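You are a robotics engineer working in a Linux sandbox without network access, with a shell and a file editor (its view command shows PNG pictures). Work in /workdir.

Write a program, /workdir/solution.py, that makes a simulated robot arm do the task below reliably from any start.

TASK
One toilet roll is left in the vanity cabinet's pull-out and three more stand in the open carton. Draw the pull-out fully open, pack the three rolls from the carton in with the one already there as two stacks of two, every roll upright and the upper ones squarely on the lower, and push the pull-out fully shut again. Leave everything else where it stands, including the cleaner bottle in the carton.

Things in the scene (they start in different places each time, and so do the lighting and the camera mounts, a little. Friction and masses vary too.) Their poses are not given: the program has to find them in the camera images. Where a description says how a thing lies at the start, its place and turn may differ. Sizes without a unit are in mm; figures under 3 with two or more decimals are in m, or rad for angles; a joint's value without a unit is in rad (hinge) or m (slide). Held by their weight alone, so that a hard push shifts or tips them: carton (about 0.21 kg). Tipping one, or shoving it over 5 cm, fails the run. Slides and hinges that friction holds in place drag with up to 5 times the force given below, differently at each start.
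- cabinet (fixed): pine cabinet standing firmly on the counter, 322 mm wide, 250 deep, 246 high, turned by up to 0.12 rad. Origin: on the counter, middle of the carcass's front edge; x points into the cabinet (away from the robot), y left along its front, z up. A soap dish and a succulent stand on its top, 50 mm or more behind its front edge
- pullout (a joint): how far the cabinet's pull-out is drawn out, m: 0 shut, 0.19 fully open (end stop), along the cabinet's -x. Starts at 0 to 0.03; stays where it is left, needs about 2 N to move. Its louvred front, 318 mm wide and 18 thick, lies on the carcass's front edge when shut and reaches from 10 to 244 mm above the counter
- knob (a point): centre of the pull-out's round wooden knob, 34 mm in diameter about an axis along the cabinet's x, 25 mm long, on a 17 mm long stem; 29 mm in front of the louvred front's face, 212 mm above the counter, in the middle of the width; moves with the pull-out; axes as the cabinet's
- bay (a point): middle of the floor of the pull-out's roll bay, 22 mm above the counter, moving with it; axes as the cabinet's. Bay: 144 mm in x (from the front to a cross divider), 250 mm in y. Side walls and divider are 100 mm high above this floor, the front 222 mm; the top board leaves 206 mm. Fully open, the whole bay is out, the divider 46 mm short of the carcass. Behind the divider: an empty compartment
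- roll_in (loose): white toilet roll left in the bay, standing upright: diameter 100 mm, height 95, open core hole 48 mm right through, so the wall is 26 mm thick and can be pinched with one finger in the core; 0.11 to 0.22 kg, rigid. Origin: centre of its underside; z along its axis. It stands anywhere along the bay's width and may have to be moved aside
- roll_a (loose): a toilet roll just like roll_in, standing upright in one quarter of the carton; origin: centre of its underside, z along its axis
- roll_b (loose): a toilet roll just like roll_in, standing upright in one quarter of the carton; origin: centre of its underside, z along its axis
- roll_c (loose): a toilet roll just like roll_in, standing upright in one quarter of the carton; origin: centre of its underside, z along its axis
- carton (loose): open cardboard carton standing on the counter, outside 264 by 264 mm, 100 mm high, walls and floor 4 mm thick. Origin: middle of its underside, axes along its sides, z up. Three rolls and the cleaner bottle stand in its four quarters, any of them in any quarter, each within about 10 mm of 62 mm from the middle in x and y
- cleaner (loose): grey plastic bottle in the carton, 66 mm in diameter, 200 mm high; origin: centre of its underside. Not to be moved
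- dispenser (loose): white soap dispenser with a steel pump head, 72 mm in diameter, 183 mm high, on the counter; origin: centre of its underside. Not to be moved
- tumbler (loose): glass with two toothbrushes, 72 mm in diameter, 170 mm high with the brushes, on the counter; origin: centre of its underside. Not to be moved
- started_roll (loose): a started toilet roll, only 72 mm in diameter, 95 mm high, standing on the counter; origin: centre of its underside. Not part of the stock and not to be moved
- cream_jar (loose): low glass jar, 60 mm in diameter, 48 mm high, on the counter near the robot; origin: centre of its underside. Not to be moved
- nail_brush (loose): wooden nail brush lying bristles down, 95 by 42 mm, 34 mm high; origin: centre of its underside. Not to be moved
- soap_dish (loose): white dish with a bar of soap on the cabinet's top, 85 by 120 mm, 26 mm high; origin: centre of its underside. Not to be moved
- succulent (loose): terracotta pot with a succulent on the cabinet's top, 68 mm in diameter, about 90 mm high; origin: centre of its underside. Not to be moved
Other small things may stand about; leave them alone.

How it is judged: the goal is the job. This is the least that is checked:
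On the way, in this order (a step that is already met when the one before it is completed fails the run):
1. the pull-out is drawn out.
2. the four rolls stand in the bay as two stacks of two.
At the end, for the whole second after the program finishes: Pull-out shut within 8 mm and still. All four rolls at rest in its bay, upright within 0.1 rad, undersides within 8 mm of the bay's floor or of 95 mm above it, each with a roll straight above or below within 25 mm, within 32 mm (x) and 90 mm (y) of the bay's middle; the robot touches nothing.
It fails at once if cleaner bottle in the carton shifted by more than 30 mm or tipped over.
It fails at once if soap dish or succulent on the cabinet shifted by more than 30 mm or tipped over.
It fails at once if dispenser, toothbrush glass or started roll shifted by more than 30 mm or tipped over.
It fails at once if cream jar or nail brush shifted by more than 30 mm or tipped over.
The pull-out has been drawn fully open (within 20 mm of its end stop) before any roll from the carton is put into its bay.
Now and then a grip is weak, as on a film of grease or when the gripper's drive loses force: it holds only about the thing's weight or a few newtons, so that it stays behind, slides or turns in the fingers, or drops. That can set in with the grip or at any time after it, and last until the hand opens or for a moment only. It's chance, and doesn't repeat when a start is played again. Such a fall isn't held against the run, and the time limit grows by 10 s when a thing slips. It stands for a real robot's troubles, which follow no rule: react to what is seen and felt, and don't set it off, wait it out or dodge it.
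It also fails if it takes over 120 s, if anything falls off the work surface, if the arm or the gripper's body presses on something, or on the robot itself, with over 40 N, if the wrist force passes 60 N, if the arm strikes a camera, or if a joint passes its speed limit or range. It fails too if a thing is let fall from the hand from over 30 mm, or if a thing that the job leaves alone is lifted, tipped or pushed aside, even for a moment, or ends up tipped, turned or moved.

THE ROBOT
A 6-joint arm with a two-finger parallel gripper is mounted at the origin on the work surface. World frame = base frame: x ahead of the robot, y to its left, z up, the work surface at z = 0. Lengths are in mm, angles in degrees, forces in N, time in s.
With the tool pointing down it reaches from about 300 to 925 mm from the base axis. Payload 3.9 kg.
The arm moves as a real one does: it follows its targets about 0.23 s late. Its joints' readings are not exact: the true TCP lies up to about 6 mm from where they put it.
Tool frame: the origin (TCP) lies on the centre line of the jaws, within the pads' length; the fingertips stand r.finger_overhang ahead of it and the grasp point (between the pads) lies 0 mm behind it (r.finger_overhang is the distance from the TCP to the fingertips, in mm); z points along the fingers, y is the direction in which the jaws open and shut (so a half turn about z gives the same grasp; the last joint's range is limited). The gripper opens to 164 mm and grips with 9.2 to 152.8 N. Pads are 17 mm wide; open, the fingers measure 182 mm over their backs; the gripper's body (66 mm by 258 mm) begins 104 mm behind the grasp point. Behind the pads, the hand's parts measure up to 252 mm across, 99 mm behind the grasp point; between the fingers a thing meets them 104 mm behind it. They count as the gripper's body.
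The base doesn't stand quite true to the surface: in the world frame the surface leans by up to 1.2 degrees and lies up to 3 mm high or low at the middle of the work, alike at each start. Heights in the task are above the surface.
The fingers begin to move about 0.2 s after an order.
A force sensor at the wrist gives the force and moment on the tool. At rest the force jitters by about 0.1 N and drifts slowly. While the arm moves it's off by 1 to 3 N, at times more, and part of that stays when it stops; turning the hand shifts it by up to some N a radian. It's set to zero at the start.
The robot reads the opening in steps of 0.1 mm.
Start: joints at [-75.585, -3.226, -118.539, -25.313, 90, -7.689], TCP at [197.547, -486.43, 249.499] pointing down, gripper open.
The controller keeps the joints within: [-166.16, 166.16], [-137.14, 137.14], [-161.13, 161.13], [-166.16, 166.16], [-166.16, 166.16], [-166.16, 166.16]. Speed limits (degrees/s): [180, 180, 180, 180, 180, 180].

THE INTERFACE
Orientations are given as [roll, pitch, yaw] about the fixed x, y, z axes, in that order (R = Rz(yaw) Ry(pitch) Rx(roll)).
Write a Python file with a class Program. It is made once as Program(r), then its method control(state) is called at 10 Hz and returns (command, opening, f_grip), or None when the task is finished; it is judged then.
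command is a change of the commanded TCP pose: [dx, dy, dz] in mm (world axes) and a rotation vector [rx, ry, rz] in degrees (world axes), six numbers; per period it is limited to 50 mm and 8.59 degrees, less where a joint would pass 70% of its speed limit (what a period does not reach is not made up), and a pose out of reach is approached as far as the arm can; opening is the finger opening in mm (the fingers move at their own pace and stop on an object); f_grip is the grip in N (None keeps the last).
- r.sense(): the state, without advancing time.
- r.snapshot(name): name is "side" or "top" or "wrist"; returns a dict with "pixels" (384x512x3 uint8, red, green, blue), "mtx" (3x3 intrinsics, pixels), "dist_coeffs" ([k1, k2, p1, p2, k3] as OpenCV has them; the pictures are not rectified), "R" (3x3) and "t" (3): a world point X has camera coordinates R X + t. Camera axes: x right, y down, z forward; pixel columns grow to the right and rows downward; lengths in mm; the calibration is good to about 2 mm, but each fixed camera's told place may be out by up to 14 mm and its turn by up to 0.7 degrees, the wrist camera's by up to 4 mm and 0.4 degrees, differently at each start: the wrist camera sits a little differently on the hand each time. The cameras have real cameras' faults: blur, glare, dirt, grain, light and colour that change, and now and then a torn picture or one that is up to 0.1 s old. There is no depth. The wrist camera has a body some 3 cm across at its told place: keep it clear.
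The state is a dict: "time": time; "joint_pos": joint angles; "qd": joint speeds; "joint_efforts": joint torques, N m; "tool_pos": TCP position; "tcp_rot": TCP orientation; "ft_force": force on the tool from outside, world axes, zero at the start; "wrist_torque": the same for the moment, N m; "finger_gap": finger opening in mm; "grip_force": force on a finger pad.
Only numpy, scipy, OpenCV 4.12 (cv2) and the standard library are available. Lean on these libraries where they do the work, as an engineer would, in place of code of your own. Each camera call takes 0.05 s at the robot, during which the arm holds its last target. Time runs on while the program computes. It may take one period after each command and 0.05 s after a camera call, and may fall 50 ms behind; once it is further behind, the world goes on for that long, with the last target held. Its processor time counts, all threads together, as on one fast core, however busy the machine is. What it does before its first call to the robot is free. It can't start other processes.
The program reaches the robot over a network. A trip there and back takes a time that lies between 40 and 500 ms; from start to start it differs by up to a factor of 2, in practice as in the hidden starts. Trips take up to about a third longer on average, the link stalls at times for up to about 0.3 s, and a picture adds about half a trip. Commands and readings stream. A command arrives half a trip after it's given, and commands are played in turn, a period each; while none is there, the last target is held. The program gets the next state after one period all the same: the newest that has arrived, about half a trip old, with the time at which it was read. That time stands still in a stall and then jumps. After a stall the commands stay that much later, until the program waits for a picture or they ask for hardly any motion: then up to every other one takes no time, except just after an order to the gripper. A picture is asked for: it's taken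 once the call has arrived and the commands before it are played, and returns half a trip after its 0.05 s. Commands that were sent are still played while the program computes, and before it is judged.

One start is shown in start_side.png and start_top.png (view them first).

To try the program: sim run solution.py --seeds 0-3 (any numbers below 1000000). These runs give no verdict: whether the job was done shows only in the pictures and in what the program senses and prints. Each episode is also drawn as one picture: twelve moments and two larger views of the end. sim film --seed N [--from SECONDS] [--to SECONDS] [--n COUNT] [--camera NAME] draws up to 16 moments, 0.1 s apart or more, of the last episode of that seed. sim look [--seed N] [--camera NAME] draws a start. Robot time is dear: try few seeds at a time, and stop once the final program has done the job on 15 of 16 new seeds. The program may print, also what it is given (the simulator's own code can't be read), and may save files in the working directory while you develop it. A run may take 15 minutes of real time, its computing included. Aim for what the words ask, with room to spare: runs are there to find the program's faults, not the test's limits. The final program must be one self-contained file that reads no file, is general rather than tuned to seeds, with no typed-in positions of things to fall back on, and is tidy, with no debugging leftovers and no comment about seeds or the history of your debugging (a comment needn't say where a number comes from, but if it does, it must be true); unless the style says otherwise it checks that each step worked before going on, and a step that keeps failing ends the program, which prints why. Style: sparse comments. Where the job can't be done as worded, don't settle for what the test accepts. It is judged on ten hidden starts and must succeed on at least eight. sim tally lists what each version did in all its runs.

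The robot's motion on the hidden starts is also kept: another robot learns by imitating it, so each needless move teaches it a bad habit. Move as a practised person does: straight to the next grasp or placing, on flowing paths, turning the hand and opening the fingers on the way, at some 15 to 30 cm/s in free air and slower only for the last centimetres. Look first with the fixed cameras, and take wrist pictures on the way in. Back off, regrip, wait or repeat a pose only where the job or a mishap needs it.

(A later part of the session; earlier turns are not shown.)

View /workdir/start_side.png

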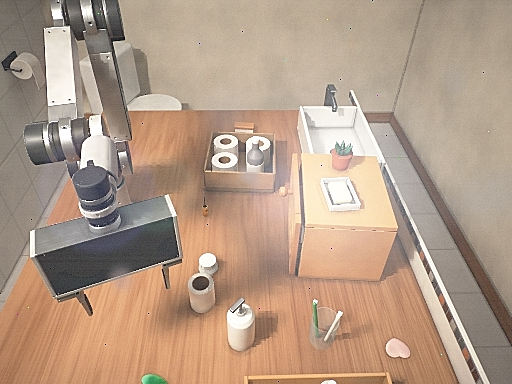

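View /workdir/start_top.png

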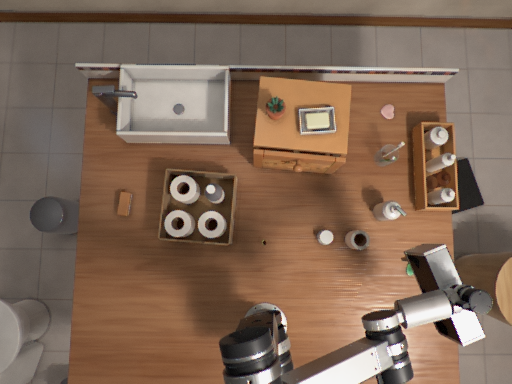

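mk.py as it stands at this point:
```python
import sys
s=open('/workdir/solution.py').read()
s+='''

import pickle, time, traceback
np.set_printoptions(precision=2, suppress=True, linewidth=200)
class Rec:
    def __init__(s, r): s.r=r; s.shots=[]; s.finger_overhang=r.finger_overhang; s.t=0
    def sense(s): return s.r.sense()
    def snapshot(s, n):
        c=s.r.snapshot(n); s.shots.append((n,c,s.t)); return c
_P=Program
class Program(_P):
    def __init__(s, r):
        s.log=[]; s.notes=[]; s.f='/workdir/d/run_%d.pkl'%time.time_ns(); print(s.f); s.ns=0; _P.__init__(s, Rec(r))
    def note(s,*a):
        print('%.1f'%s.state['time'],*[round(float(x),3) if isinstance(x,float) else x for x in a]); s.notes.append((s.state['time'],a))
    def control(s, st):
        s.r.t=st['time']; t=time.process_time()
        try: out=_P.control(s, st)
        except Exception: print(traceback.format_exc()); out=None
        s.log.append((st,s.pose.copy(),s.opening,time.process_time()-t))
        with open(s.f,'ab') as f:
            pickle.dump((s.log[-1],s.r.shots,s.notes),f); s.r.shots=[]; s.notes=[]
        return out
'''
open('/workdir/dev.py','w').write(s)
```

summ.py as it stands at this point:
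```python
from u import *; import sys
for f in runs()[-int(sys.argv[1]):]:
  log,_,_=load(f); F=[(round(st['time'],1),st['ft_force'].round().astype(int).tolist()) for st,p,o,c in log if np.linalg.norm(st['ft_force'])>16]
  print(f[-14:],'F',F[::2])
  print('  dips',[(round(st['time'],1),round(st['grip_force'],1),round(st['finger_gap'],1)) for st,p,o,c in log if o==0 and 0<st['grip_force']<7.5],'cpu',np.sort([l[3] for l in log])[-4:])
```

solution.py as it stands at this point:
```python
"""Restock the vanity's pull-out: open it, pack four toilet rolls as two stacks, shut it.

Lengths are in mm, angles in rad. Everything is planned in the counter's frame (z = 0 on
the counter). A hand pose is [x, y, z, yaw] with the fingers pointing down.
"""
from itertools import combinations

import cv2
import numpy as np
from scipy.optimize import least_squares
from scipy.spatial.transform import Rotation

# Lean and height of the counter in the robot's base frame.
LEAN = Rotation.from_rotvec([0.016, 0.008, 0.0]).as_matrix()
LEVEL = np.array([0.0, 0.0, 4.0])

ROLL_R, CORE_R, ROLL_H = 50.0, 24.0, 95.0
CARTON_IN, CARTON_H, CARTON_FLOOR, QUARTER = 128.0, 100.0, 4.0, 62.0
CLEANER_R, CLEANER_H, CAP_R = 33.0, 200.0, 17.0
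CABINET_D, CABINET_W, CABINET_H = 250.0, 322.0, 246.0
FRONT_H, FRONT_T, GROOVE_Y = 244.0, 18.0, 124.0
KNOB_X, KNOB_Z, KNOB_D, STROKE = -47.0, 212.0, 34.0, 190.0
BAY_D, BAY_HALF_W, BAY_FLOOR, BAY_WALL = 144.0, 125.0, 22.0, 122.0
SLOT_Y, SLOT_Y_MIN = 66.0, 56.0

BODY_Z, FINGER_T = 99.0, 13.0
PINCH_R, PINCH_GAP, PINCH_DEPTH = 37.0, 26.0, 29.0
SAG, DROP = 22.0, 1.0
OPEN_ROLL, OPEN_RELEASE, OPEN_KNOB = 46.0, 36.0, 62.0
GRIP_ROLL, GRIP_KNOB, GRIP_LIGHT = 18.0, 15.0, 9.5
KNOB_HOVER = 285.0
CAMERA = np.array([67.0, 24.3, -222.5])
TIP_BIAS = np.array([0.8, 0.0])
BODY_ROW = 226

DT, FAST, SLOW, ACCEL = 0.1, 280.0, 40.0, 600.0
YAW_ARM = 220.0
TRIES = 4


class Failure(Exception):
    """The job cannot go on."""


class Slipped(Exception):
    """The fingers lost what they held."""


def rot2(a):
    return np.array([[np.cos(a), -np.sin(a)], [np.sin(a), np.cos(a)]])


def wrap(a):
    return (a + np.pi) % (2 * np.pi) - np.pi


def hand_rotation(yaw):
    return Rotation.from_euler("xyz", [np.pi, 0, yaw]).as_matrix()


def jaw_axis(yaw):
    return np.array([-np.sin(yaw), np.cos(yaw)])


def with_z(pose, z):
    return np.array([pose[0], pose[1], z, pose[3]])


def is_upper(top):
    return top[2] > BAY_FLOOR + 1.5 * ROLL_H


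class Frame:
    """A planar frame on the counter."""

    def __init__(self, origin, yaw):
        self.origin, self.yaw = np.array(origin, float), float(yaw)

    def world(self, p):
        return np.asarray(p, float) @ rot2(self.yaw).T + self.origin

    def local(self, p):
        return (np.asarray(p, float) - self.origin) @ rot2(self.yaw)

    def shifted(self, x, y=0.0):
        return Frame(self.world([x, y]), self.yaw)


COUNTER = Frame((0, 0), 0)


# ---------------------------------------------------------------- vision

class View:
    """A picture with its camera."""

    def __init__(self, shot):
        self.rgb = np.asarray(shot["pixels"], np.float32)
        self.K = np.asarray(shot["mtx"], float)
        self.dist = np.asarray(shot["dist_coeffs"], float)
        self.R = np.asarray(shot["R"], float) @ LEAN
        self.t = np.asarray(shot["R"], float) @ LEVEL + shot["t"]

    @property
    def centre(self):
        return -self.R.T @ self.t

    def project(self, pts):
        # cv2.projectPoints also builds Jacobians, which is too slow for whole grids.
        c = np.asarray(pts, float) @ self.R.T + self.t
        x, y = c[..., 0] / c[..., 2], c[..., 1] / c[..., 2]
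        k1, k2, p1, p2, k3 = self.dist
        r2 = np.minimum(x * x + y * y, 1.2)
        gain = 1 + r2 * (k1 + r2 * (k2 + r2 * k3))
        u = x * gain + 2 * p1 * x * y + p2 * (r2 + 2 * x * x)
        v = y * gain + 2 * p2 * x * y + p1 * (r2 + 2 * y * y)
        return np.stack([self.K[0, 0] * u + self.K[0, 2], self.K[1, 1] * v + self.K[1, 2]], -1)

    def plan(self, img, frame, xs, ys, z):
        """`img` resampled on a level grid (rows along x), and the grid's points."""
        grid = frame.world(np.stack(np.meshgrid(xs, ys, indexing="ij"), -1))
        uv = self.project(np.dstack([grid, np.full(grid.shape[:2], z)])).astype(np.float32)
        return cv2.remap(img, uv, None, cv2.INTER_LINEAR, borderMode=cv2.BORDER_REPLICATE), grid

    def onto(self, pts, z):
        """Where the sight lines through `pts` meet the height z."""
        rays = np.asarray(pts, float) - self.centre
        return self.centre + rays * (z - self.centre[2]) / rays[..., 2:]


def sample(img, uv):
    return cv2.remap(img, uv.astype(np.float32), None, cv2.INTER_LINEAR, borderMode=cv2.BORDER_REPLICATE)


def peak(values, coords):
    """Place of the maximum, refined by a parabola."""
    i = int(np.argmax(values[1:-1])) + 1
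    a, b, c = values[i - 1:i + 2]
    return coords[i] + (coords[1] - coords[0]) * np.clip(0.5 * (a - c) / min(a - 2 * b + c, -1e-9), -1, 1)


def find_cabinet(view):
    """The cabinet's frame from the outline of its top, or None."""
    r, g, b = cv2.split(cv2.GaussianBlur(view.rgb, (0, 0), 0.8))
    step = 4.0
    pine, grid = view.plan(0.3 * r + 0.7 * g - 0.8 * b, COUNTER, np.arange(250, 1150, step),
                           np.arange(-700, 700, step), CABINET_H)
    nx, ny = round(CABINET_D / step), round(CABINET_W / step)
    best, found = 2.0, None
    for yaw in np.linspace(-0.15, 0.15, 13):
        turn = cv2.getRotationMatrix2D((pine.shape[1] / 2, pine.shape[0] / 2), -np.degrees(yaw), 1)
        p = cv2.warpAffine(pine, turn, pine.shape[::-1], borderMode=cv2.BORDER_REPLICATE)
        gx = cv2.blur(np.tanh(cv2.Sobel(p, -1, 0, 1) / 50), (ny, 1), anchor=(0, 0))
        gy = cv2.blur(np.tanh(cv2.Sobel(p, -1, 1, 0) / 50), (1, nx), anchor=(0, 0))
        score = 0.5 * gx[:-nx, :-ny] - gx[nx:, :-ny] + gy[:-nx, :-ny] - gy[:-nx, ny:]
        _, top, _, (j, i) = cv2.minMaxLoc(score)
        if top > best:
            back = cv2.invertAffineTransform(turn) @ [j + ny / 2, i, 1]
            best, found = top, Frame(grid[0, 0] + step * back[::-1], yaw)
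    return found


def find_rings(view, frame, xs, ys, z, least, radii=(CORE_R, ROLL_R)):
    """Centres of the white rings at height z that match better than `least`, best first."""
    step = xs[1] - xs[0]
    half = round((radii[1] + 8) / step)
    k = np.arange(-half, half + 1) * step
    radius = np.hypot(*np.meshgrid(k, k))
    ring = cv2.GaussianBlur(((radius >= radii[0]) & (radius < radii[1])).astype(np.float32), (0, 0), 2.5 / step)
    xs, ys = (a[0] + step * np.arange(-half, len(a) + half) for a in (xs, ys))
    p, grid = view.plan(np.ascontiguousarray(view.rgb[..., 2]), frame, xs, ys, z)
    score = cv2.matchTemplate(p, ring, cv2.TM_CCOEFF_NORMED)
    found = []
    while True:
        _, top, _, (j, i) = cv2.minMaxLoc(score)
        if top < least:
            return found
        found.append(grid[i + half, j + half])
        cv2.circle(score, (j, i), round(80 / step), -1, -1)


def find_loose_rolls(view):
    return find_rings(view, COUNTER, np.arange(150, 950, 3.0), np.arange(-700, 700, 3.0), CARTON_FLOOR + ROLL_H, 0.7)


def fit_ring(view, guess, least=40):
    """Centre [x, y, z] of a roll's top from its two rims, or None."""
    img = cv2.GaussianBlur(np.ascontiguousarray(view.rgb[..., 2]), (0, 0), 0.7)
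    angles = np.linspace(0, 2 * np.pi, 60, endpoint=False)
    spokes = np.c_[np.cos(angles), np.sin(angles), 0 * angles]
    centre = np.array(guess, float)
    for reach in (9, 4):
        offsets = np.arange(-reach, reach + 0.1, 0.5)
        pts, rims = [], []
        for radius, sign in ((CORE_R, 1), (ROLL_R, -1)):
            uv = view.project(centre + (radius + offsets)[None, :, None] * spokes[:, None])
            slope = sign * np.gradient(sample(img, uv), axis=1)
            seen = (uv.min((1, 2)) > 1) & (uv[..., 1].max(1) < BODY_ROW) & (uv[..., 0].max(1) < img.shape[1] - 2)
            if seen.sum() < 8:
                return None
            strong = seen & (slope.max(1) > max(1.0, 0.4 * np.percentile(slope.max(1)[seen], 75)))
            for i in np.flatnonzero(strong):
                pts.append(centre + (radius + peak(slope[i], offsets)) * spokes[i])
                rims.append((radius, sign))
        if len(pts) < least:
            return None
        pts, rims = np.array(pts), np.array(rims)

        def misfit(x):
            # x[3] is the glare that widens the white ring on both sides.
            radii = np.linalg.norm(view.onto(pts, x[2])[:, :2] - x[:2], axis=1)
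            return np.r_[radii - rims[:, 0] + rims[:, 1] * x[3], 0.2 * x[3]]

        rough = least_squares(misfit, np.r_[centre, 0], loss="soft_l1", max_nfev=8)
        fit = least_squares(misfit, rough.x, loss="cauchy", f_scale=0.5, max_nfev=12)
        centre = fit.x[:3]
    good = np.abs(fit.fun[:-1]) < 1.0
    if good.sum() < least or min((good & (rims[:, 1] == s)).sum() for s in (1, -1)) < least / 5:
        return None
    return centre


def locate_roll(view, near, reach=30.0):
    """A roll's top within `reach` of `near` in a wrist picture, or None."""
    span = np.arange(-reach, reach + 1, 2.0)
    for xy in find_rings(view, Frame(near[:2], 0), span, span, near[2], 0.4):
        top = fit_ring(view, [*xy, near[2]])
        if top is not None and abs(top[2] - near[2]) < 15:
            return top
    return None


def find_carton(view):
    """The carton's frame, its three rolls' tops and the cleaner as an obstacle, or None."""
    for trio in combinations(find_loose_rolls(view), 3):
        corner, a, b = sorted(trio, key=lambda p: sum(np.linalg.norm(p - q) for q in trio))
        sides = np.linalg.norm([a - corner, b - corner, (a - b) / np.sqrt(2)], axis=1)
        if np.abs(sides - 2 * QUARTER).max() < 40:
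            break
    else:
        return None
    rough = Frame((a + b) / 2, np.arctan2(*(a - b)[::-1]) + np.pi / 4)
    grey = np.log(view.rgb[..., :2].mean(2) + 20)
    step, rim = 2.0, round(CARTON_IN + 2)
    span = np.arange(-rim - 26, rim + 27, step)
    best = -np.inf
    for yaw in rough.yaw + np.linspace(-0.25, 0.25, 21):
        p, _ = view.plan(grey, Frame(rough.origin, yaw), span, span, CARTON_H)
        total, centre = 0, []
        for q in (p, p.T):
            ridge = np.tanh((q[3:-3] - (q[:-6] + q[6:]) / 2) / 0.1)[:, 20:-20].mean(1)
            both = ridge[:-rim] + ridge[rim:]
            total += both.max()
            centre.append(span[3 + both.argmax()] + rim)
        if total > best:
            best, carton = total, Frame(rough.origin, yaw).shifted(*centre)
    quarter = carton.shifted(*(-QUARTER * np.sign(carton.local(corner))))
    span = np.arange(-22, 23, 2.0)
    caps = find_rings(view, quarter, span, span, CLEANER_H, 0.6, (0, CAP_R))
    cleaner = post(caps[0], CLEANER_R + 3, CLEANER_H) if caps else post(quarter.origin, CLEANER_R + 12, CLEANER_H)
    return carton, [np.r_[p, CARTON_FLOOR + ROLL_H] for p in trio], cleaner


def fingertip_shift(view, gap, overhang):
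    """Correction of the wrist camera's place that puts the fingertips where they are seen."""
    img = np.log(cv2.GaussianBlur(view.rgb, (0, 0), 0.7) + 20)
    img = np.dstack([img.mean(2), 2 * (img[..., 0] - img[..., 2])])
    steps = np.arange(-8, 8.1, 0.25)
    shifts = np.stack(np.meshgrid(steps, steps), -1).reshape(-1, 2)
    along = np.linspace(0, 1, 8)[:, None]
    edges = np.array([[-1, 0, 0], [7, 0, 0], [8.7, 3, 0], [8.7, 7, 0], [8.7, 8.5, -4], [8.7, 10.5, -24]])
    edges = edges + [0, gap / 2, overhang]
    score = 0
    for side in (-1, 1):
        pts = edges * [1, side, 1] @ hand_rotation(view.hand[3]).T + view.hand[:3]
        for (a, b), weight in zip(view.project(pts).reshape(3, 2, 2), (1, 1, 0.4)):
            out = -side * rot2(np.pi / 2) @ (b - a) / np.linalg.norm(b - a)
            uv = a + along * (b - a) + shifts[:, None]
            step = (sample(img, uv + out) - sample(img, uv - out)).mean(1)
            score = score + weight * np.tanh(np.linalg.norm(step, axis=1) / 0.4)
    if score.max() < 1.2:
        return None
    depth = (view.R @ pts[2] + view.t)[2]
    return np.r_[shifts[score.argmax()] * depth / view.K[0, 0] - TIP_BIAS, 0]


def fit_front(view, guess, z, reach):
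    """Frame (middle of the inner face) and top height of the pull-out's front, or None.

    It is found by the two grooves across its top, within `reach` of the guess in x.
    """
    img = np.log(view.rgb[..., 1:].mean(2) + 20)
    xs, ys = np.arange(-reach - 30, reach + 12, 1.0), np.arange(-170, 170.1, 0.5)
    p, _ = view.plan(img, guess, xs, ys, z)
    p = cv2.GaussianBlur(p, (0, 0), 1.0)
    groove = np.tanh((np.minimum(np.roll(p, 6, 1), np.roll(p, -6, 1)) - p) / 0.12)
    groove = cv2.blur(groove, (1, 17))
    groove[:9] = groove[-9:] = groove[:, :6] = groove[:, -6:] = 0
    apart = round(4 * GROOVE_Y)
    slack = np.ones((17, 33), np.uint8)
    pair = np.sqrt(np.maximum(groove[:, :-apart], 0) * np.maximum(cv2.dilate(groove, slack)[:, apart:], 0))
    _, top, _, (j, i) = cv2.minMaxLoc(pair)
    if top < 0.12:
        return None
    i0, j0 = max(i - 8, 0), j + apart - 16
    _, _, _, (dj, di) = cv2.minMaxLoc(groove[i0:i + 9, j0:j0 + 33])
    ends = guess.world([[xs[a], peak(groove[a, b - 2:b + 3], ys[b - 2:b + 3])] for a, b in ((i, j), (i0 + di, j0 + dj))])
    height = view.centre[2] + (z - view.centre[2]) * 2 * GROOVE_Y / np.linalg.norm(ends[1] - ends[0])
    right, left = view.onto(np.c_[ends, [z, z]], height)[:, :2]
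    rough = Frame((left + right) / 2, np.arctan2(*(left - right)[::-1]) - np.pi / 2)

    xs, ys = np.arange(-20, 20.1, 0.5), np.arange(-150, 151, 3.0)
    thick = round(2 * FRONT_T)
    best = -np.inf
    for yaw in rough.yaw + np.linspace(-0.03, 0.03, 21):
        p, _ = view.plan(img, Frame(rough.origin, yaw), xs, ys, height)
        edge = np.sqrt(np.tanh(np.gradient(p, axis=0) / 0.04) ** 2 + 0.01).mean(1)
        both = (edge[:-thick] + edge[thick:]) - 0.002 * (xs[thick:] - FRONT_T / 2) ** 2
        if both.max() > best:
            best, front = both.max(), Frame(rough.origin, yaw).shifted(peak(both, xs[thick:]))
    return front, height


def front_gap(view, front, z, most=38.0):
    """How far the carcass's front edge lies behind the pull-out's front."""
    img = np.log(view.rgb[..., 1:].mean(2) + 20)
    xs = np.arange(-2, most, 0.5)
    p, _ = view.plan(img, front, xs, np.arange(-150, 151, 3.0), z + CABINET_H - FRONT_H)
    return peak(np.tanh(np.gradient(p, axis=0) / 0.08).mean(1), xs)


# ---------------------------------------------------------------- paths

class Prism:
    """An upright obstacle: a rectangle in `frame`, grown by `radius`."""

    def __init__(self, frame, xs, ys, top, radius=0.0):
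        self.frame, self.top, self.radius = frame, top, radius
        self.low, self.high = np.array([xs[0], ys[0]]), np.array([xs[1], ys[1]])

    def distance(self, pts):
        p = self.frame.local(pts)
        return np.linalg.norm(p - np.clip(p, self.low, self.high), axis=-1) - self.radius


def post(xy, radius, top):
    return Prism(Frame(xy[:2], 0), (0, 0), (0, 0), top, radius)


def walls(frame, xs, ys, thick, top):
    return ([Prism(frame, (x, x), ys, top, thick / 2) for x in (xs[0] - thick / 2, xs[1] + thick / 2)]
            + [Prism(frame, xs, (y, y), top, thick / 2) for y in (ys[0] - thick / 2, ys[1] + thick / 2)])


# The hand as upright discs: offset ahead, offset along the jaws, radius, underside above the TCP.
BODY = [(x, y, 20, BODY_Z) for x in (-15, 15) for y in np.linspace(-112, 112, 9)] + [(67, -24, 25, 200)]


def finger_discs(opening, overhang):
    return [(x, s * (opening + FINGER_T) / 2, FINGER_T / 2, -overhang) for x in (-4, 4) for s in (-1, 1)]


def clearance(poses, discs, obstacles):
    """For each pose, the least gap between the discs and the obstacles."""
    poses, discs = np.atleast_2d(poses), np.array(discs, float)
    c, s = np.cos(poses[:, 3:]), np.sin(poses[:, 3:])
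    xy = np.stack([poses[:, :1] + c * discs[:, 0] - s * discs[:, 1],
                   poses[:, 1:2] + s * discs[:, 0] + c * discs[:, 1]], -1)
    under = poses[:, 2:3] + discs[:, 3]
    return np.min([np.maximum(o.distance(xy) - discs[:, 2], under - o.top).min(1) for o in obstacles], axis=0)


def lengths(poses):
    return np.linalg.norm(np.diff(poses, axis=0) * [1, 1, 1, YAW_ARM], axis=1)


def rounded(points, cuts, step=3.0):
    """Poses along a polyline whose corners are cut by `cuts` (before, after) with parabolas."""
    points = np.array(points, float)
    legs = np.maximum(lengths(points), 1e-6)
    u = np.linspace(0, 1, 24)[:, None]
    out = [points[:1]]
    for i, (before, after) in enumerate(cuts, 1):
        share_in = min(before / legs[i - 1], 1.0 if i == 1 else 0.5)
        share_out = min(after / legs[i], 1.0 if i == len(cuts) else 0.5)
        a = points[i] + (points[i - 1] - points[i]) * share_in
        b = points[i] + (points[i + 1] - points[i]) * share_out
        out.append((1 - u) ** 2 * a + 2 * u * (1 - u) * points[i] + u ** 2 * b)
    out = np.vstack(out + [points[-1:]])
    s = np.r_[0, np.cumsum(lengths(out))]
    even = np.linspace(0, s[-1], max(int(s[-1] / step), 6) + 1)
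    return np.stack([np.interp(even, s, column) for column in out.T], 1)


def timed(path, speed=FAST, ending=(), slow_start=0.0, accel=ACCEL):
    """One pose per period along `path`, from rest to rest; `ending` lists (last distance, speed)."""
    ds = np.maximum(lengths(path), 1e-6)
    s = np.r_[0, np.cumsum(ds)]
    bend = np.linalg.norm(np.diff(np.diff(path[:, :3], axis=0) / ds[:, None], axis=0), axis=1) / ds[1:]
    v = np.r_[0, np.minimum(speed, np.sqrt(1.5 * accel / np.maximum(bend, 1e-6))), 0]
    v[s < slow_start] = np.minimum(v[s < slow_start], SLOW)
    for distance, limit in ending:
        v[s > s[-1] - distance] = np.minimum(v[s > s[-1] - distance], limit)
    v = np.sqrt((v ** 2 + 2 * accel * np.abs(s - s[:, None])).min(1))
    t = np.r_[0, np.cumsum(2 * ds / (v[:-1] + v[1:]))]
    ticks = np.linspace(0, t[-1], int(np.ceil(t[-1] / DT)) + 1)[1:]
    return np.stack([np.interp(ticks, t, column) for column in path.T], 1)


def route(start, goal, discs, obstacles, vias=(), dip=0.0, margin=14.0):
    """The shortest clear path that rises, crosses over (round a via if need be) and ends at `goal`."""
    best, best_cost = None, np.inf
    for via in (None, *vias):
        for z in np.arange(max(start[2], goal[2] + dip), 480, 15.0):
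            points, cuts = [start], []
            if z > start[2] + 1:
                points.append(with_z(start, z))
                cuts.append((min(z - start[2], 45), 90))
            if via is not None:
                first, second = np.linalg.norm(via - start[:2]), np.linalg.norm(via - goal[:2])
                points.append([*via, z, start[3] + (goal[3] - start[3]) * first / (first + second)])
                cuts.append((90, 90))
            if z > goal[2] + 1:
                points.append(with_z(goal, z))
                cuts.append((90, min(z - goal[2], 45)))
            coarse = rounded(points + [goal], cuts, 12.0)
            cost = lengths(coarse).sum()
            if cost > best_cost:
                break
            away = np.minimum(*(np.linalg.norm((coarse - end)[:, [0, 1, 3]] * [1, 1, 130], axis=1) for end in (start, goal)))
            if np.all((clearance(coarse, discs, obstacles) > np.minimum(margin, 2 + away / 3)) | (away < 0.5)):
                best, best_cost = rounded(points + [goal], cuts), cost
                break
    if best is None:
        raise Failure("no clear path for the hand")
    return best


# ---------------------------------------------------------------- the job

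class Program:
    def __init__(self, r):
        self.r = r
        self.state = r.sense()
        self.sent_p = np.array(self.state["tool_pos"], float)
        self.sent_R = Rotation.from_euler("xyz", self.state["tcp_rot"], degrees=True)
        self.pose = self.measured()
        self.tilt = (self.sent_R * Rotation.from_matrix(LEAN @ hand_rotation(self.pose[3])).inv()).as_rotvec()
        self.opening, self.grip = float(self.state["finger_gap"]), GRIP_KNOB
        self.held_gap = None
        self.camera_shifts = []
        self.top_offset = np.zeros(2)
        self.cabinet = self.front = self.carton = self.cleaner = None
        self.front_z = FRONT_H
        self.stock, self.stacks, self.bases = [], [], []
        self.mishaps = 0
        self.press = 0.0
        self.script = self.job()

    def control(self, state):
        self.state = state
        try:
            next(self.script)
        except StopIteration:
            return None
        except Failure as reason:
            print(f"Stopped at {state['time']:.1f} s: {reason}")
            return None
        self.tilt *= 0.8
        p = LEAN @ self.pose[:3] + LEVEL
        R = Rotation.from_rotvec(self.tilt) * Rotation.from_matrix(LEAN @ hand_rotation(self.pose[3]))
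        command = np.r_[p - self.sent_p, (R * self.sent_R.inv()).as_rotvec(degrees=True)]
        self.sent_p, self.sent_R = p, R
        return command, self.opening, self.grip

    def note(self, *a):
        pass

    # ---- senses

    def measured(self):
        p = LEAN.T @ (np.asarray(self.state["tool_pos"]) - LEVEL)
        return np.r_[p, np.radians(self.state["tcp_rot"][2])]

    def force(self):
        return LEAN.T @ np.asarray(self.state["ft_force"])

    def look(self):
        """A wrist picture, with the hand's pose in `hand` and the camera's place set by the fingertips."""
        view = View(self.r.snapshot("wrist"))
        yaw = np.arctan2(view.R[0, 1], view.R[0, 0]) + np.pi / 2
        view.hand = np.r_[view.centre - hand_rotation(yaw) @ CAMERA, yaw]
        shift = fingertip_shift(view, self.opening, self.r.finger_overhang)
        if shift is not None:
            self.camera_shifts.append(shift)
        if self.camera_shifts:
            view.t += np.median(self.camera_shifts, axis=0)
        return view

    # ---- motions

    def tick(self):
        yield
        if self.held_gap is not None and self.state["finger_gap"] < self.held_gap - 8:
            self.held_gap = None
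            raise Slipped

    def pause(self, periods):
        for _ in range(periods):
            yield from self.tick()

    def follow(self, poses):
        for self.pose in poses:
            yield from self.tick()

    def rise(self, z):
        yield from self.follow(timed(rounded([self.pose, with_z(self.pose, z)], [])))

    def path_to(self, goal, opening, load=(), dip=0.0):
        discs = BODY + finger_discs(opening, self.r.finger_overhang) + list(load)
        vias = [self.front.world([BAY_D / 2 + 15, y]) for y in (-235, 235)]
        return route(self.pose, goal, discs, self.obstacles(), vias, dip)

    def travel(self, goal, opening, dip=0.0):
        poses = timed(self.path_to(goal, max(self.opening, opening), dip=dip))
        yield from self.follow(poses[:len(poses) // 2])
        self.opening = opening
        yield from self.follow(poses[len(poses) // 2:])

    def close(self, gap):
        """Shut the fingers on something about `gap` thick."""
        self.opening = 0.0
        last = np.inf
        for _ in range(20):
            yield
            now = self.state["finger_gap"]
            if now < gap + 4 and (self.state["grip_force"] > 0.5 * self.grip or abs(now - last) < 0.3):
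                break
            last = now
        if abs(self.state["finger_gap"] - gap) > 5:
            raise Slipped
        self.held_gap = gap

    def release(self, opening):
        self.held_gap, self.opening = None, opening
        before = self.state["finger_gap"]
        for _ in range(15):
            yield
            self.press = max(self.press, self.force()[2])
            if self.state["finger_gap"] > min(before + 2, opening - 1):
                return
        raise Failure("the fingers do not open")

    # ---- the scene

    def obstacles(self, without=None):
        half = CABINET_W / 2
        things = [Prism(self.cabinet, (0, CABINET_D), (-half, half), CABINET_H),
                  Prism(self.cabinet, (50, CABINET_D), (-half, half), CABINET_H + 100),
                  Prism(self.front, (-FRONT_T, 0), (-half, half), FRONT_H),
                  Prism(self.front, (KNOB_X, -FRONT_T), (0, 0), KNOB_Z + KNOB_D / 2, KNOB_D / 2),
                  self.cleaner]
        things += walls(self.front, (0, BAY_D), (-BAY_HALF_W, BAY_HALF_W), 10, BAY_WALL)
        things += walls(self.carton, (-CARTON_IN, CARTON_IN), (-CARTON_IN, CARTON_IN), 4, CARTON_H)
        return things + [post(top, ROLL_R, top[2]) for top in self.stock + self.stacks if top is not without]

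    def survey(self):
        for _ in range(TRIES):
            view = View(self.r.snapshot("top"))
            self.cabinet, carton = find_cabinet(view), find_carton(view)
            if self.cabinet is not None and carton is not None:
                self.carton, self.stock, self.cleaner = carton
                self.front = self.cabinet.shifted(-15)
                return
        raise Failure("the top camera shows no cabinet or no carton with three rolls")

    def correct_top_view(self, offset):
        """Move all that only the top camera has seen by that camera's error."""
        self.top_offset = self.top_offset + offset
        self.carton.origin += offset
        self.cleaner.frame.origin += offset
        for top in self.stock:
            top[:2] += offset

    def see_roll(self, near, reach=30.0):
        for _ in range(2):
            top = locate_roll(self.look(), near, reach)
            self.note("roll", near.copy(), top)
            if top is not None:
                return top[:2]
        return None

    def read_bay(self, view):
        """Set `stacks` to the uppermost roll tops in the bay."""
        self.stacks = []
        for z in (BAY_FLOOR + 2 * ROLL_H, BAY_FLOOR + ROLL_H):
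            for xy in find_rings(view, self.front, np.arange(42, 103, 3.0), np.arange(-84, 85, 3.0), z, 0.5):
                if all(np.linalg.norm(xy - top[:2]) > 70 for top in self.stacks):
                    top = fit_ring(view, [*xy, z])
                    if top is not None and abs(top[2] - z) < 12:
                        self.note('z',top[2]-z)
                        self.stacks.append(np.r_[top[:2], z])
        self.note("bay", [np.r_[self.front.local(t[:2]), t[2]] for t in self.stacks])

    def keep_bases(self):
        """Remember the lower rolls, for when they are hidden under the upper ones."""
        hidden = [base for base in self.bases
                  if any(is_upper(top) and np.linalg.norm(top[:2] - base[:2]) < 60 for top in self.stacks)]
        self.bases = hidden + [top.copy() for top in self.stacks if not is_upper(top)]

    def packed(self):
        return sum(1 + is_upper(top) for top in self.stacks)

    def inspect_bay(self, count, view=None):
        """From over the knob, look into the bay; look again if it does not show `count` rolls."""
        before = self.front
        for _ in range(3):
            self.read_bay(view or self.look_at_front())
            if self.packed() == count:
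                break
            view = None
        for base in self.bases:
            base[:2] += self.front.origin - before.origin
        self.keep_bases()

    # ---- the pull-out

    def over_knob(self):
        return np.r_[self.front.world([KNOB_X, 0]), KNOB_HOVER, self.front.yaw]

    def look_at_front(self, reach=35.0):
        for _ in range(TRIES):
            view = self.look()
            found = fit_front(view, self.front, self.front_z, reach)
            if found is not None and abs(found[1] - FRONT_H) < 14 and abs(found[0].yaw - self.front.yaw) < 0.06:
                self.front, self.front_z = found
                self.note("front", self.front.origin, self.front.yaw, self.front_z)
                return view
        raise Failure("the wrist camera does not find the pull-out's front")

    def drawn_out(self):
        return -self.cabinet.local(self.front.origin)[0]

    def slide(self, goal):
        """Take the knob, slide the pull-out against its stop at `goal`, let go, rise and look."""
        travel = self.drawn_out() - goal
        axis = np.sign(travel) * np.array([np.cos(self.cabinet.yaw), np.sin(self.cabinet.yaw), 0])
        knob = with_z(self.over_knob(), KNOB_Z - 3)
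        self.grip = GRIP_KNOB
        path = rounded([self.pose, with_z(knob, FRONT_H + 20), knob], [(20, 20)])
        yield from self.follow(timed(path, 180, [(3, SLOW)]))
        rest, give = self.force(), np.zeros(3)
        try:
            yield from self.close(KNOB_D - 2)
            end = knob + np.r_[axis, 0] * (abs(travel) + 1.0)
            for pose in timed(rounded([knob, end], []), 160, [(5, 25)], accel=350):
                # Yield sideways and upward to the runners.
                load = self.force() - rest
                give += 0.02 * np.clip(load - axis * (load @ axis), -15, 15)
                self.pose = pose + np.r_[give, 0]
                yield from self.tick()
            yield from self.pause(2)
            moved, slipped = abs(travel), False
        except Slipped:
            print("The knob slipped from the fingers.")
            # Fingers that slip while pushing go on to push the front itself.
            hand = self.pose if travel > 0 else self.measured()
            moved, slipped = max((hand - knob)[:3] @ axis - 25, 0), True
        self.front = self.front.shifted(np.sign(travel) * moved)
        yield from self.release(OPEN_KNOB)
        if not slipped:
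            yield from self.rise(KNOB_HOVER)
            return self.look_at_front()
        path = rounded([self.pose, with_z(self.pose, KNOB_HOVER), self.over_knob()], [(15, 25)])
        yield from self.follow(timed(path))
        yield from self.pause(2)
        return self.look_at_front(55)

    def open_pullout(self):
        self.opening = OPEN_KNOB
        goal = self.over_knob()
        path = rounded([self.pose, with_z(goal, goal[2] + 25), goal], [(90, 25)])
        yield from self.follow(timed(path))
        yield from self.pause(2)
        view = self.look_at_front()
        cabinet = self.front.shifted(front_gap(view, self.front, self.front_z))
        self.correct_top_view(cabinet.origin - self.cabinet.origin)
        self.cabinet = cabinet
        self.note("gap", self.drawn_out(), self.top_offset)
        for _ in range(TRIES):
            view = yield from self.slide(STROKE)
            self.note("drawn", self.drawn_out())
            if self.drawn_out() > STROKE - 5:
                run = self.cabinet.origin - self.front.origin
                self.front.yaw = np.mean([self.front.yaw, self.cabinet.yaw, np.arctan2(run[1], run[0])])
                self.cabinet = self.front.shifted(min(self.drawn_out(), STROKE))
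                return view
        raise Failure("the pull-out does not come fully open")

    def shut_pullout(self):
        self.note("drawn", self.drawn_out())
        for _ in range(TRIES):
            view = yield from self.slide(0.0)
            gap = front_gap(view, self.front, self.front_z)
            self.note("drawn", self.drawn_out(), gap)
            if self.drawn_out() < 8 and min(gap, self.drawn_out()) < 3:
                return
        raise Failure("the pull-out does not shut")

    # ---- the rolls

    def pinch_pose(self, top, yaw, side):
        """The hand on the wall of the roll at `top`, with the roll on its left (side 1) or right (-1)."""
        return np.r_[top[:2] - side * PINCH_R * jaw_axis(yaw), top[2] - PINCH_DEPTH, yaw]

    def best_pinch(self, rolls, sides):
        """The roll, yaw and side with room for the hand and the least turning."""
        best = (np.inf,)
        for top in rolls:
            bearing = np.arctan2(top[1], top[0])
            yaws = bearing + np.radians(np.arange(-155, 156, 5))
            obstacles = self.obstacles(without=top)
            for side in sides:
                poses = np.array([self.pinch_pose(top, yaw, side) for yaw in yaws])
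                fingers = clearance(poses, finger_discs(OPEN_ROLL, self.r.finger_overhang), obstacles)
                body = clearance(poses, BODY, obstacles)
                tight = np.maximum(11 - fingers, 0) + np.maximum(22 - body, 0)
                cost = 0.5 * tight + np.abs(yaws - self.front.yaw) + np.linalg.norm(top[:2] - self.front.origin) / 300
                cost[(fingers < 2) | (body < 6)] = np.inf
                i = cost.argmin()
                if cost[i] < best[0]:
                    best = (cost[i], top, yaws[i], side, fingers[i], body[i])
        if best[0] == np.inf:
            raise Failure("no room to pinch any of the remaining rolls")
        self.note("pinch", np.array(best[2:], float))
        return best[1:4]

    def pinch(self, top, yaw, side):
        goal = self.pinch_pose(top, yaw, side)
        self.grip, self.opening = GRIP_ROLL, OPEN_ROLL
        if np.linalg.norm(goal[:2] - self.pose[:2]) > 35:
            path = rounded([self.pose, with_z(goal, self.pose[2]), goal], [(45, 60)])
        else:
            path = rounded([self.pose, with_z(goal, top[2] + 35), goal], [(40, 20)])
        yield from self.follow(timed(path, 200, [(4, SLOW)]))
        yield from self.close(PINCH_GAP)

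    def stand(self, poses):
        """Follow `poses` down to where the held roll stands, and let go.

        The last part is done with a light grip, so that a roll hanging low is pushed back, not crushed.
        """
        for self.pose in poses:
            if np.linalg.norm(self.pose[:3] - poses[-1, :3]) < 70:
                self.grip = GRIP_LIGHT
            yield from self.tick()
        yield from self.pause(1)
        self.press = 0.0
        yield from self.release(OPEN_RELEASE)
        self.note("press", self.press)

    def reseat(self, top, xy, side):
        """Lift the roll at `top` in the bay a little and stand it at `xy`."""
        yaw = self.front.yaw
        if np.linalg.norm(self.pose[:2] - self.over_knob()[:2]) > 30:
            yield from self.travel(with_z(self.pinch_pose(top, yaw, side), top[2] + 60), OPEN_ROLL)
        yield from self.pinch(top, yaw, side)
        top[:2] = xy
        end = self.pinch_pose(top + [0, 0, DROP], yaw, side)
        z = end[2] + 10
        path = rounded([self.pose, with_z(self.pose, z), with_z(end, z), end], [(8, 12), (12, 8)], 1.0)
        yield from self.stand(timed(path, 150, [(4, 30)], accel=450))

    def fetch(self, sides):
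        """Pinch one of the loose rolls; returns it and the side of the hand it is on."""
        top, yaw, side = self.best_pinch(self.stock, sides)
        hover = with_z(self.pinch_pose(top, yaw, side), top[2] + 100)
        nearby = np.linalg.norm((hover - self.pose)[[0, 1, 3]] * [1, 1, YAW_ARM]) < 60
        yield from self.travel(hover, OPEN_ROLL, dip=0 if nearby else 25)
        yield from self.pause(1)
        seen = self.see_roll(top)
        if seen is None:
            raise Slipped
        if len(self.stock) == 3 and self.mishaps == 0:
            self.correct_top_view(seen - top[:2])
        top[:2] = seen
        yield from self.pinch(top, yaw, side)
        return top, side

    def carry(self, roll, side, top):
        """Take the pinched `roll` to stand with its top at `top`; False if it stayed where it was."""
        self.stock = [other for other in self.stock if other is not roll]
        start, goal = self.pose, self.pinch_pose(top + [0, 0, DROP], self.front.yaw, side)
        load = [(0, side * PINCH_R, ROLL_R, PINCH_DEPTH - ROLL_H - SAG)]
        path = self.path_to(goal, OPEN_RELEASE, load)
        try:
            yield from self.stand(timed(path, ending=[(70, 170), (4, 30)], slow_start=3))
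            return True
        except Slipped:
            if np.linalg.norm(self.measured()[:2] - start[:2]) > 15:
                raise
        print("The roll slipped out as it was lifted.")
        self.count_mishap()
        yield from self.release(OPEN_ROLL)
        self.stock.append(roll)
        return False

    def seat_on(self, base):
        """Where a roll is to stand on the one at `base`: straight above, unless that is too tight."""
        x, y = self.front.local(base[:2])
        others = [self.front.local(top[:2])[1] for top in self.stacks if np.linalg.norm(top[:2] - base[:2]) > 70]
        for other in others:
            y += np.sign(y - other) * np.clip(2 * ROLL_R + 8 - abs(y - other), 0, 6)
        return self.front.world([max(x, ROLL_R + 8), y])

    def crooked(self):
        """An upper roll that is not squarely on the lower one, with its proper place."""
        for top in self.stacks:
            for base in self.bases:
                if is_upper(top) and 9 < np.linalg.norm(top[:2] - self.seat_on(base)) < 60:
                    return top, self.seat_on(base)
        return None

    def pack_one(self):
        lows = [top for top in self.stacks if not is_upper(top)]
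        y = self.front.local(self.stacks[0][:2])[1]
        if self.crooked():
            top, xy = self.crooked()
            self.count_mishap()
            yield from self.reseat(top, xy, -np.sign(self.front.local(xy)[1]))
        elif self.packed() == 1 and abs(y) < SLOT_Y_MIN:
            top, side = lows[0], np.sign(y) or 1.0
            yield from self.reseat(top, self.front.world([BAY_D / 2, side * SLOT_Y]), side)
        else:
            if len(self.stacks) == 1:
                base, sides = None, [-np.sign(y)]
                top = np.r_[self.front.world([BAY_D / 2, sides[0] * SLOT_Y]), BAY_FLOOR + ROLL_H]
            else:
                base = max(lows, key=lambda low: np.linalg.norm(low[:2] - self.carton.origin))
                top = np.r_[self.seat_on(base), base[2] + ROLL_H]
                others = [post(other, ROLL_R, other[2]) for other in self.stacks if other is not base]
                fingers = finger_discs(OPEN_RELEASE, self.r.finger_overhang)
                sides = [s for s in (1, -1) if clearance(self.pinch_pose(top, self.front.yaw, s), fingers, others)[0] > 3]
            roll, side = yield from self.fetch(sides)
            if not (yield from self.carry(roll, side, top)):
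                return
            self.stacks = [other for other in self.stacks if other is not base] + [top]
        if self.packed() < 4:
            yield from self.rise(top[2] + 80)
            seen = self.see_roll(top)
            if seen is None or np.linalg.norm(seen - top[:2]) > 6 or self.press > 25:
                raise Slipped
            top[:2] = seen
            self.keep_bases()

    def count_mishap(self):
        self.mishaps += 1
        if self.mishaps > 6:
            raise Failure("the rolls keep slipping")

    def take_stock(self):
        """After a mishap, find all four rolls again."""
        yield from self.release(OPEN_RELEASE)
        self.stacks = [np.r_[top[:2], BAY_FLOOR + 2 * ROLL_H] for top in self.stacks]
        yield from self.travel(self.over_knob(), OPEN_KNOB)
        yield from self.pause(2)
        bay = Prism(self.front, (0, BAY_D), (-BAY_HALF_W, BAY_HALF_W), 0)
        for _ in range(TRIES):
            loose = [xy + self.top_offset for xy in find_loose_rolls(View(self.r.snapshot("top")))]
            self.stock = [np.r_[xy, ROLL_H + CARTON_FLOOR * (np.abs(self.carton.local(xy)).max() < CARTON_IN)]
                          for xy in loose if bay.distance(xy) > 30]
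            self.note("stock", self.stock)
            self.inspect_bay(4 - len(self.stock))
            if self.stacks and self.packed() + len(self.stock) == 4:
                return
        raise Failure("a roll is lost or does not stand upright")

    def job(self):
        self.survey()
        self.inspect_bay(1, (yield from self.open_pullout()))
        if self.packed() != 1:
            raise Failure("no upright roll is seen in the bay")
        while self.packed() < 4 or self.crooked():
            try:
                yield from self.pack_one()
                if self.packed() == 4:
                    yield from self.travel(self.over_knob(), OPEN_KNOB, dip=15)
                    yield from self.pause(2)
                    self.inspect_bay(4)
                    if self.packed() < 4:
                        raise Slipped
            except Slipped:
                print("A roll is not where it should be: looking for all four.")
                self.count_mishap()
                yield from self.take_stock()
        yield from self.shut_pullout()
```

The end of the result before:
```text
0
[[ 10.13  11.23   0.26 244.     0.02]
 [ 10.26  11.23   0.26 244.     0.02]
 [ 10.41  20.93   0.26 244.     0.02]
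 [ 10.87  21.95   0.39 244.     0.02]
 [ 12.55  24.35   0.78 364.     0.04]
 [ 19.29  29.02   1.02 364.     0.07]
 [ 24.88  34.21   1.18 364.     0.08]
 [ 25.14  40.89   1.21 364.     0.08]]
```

```bash
cd /workdir; sed -i 's|2 + away / 3)|2 + away / 5)|' solution.py; python3 t10.py; python3 mk.py; sim run dev.py --seeds 20-31 > o.txt; grep -v -E " (front|z|slid|pinch|roll) [\[-]?[ 0-9-]|drawn, pic|printed" o.txt; python3 summ.py 12
```

```text
0
[[ 10.13  11.23   0.26 244.     0.02]
 [ 10.26  11.23   0.26 244.     0.02]
 [ 10.41  20.93   0.26 244.     0.02]
 [ 10.87  21.95   0.39 244.     0.02]
 [ 12.55  24.35   0.78 304.     0.04]
 [ 19.29  29.02   1.02 364.     0.07]
 [ 24.88  34.21   1.18 364.     0.07]
 [ 25.14  40.89   1.21 364.     0.08]]
seed 20: ran (46.09 s, 0.12 s of it while the program computed)
  peaks (forces smoothed over 0.04 s; joint_speed as a share of its limit): {'wrist_N': 19.25, 'joint_speed': 0.34}
    /workdir/d/run_1799219621660316603.pkl
    3.0 gap 12.212 [ 1.02 15.55]
    8.2 drawn 189.254
    8.2 bay [array([ 66.74, -57.66, 117.  ])]
    17.3 press 0.21
    27.3 press 0.079
    37.3 press 0.0
    38.9 bay [array([ 67.25, -58.56, 212.  ]), array([ 72.92,  65.15, 212.  ])]
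    38.9 drawn 188.967
    44.3 drawn 0.546 0.516
seed 21: ran (55.4 s, 0.06 s of it while the program computed)
  peaks (forces smoothed over 0.04 s; joint_speed as a share of its limit): {'wrist_N': 32.79, 'joint_speed': 0.27}
    /workdir/d/run_1799219621790786136.pkl
    2.9 gap 18.662 [-11.18  -6.42]
    8.0 drawn 190.584
    8.0 bay [array([ 81.62, -11.25, 117.  ])]
    12.5 press 0.065
    24.6 press 0.233
    35.0 press 0.17
    46.6 press 0.143
    48.3 bay [array([ 71.57, -67.07, 212.  ]), array([ 73.2,  65. , 212. ])]
    48.3 drawn 189.789
    53.6 drawn -1.171 -0.006
seed 22: ran (54.73 s, 0.06 s of it while the program computed)
  peaks (forces smoothed over 0.04 s; joint_speed as a share of its limit): {'wrist_N': 14.92, 'joint_speed': 0.3}
    /workdir/d/run_1799219621664890625.pkl
    3.0 gap 13.572 [4.21 9.63]
    8.3 drawn 190.956
    8.3 bay [array([ 76.55,  51.11, 117.  ])]
    12.6 press 0.273
    23.0 press 15.239
    34.5 press 14.454
    46.2 press 0.377
    47.8 bay [array([ 73.41, -68.06, 212.  ]), array([ 71.23,  63.95, 212.  ])]
    47.8 drawn 190.35
    53.0 drawn -0.633 -0.026
seed 23: ran (53.83 s, 0.07 s of it while the program computed)
  peaks (forces smoothed over 0.04 s; joint_speed as a share of its limit): {'wrist_N': 30.71, 'joint_speed': 0.31}
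    /workdir/d/run_1799219621881544154.pkl
    3.3 gap 18.375 [ 2.71 16.94]
    8.8 drawn 190.629
    8.8 bay [array([ 80.51, -43.2 , 117.  ])]
    13.6 press 0.0
    24.8 press 0.3
    34.9 press 0.454
    44.6 press 20.491
    46.3 bay [array([ 73.67,  67.46, 212.  ]), array([ 72.62, -65.88, 212.  ])]
    46.3 drawn 188.366
    51.9 drawn -0.813 0.15
seed 24: ran (56.78 s, 0.05 s of it while the program computed)
  peaks (forces smoothed over 0.04 s; joint_speed as a share of its limit): {'wrist_N': 16.67, 'joint_speed': 0.29}
    /workdir/d/run_1799219676514741057.pkl
    3.0 gap 16.292 [ 16.4  -16.93]
    8.5 drawn 190.081
    8.5 bay [array([ 76.12,  54.36, 117.  ])]
    13.1 press 0.691
    24.0 press 0.016
    35.4 press 0.0
    47.5 press 0.0
    49.2 bay [array([ 73.77, -66.45, 212.  ]), array([ 73.05,  66.08, 212.  ])]
    49.2 drawn 190.111
    54.8 drawn -0.086 0.059
seed 25: ran (55.61 s)
  peaks (forces smoothed over 0.04 s; joint_speed as a share of its limit): {'wrist_N': 14.62, 'joint_speed': 0.32}
    /workdir/d/run_1799219689765010687.pkl
    3.0 gap -0.015 [13.93  6.64]
    8.6 drawn 190.944
    8.6 bay [array([ 56.49,  71.89, 117.  ])]
    17.6 press 0.444
    27.2 press 0.584
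    The roll slipped out as it was lifted.
    The roll slipped out as it was lifted.
    46.5 press 0.427
    48.1 bay [array([ 72.1 , -64.71, 212.  ]), array([ 56.04,  72.51, 212.  ])]
    48.1 drawn 188.144
    53.4 drawn 0.89 0.796
seed 26: ran (55.31 s, 0.09 s of it while the program computed)
  peaks (forces smoothed over 0.04 s; joint_speed as a share of its limit): {'wrist_N': 24.45, 'joint_speed': 0.27}
    /workdir/d/run_1799219692074486303.pkl
    3.2 gap 23.811 [25.93 -3.65]
    8.3 drawn 189.949
    8.3 bay [array([ 82.94,  19.62, 117.  ])]
    13.0 press 21.279
    23.4 press 0.0
    34.9 press 0.089
    46.4 press 0.0
    48.1 bay [array([ 73.91, -66.34, 212.  ]), array([ 76.56,  61.29, 212.  ])]
    48.1 drawn 191.094
    53.5 drawn 1.274 0.154
seed 27: ran (47.43 s)
  peaks (forces smoothed over 0.04 s; joint_speed as a share of its limit): {'wrist_N': 27.79, 'joint_speed': 0.26}
    /workdir/d/run_1799219693034729443.pkl
    3.2 gap 26.513 [-8.28  7.13]
    8.4 drawn 190.943
    8.4 bay [array([ 89.34, -71.19, 117.  ])]
    18.4 press 0.26
    28.4 press 11.569
    38.7 press 0.421
    40.4 bay [array([ 70.45,  63.68, 212.  ]), array([ 88.87, -71.17, 212.  ])]
    40.4 drawn 188.387
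    45.6 drawn -0.855 -0.057
seed 28: ran (56.17 s, 0.06 s of it while the program computed)
  peaks (forces smoothed over 0.04 s; joint_speed as a share of its limit): {'wrist_N': 30.93, 'joint_speed': 0.31}
    /workdir/d/run_1799219753109190080.pkl
    2.9 gap 0.591 [  3.51 -11.08]
    8.2 drawn 190.13
    8.2 bay [array([ 57.7,  54.6, 117. ])]
    12.4 press 0.505
    22.0 press 0.335
    32.5 press 1.15
    The roll slipped out as it was lifted.
    47.4 press 0.319
    49.1 bay [array([ 71.38,  64.99, 212.  ]), array([ 73.56, -66.71, 212.  ])]
    49.1 drawn 189.859
    54.4 drawn 0.232 0.249
seed 29: ran (49.01 s, 0.1 s of it while the program computed)
  peaks (forces smoothed over 0.04 s; joint_speed as a share of its limit): {'wrist_N': 27.21, 'joint_speed': 0.34}
    /workdir/d/run_1799219753479749373.pkl
    2.9 gap 4.725 [ 7.31 -1.51]
    8.0 drawn 190.678
    8.0 bay [array([ 58.6 , -15.27, 117.  ])]
    12.4 press 0.12
    21.9 press 0.131
    30.4 press 0.706
    40.4 press 0.307
    42.0 bay [array([ 71.06, -65.75, 212.  ]), array([ 74.28,  64.1 , 212.  ])]
    42.0 drawn 190.541
    47.3 drawn 0.981 0.198
seed 30: ran (52.88 s, 0.12 s of it while the program computed)
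  peaks (forces smoothed over 0.04 s; joint_speed as a share of its limit): {'wrist_N': 14.87, 'joint_speed': 0.3}
    /workdir/d/run_1799219776098312484.pkl
    3.3 gap 23.903 [16.84 11.33]
    8.6 drawn 190.236
    8.6 bay [array([ 85.72, -24.39, 117.  ])]
    13.3 press 0.0
    24.0 press 0.0
    33.2 press 0.0
    43.9 press 0.0
    45.6 bay [array([ 71.61,  65.83, 212.  ]), array([ 71.93, -64.71, 212.  ])]
    45.6 drawn 189.542
    51.0 drawn 0.251 -0.027
seed 31: ran (52.43 s)
  peaks (forces smoothed over 0.04 s; joint_speed as a share of its limit): {'wrist_N': 14.75, 'joint_speed': 0.33}
    /workdir/d/run_1799219791375412313.pkl
    3.1 gap 20.524 [-12.43   2.17]
    8.2 drawn 189.931
    8.2 bay [array([ 74.78, -65.61, 117.  ])]
    18.5 press 13.773
    28.1 press 0.202
    The roll slipped out as it was lifted.
    43.7 press 0.08
    45.3 bay [array([ 74.87, -66.01, 212.  ]), array([ 72.86,  62.67, 212.  ])]
    45.3 drawn 189.112
    50.6 drawn 0.462 0.217
12 run
1660316603.pkl F [(41.2, [-7, 8, 17]), (41.4, [-7, 7, 14])]
  dips [(13.2, 0.9, 27.5)] cpu [0.05 0.06 0.07 0.17]
1664890625.pkl F [(22.9, [-4, 5, 15])]
  dips [] cpu [0.05 0.06 0.07 0.1 ]
1790786136.pkl F [(6.9, [21, -14, -20]), (7.1, [23, -14, -19])]
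  dips [(19.1, 5.4, 27.5), (30.6, 0.0, 29.9)] cpu [0.05 0.09 0.09 0.1 ]
1881544154.pkl F [(7.7, [22, 0, -15]), (44.5, [-4, 7, 21])]
  dips [(12.1, 0.9, 28.7)] cpu [0.05 0.05 0.07 0.11]
6514741057.pkl F [(52.0, [-7, -2, 15]), (52.2, [-7, 1, 16])]
  dips [] cpu [0.06 0.07 0.09 0.1 ]
9765010687.pkl F []
  dips [(33.6, 6.5, 27.4), (33.7, 5.9, 27.5), (33.8, 5.9, 27.5), (33.9, 5.9, 27.5), (34.0, 5.9, 27.5), (34.1, 5.9, 27.5), (34.2, 5.8, 27.1), (38.4, 6.7, 25.3), (38.5, 6.0, 25.4), (38.6, 6.0, 25.4), (38.7, 6.0, 25.4), (38.8, 6.0, 25.4), (38.9, 6.0, 25.4), (39.0, 6.0, 25.4), (39.1, 5.4, 24.6)] cpu [0.06 0.06 0.07 0.08]
2074486303.pkl F [(12.7, [-6, -9, 21]), (12.8, [-1, -11, 21]), (52.7, [-17, 0, 9])]
  dips [(12.0, 6.1, 27.4), (12.0, 5.0, 27.5), (12.2, 4.9, 26.3), (50.1, 2.4, 33.7)] cpu [0.05 0.05 0.1  0.14]
3034729443.pkl F [(7.2, [20, 0, -18]), (7.4, [23, 1, -16])]
  dips [(13.8, 0.4, 27.5)] cpu [0.05 0.06 0.07 0.08]
3109190080.pkl F [(7.2, [23, -6, -12]), (51.4, [-5, 8, 16]), (51.6, [-6, 7, 14])]
  dips [(39.3, 7.1, 25.3), (39.4, 6.5, 25.4), (39.5, 6.5, 25.4), (39.6, 6.5, 25.4), (39.7, 6.5, 25.3), (39.8, 6.5, 25.3), (39.9, 6.3, 25.0)] cpu [0.07 0.08 0.09 0.12]
3479749373.pkl F [(44.3, [-5, 7, 15]), (46.2, [-19, 1, 7]), (46.4, [-26, 4, 11])]
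  dips [] cpu [0.06 0.08 0.1  0.16]
6098312484.pkl F []
  dips [(5.2, 3.9, 33.7)] cpu [0.08 0.08 0.11 0.12]
1375412313.pkl F []
  dips [(13.6, 0.8, 27.5), (34.6, 0.9, 28.7)] cpu [0.07 0.11 0.11 0.15]
```

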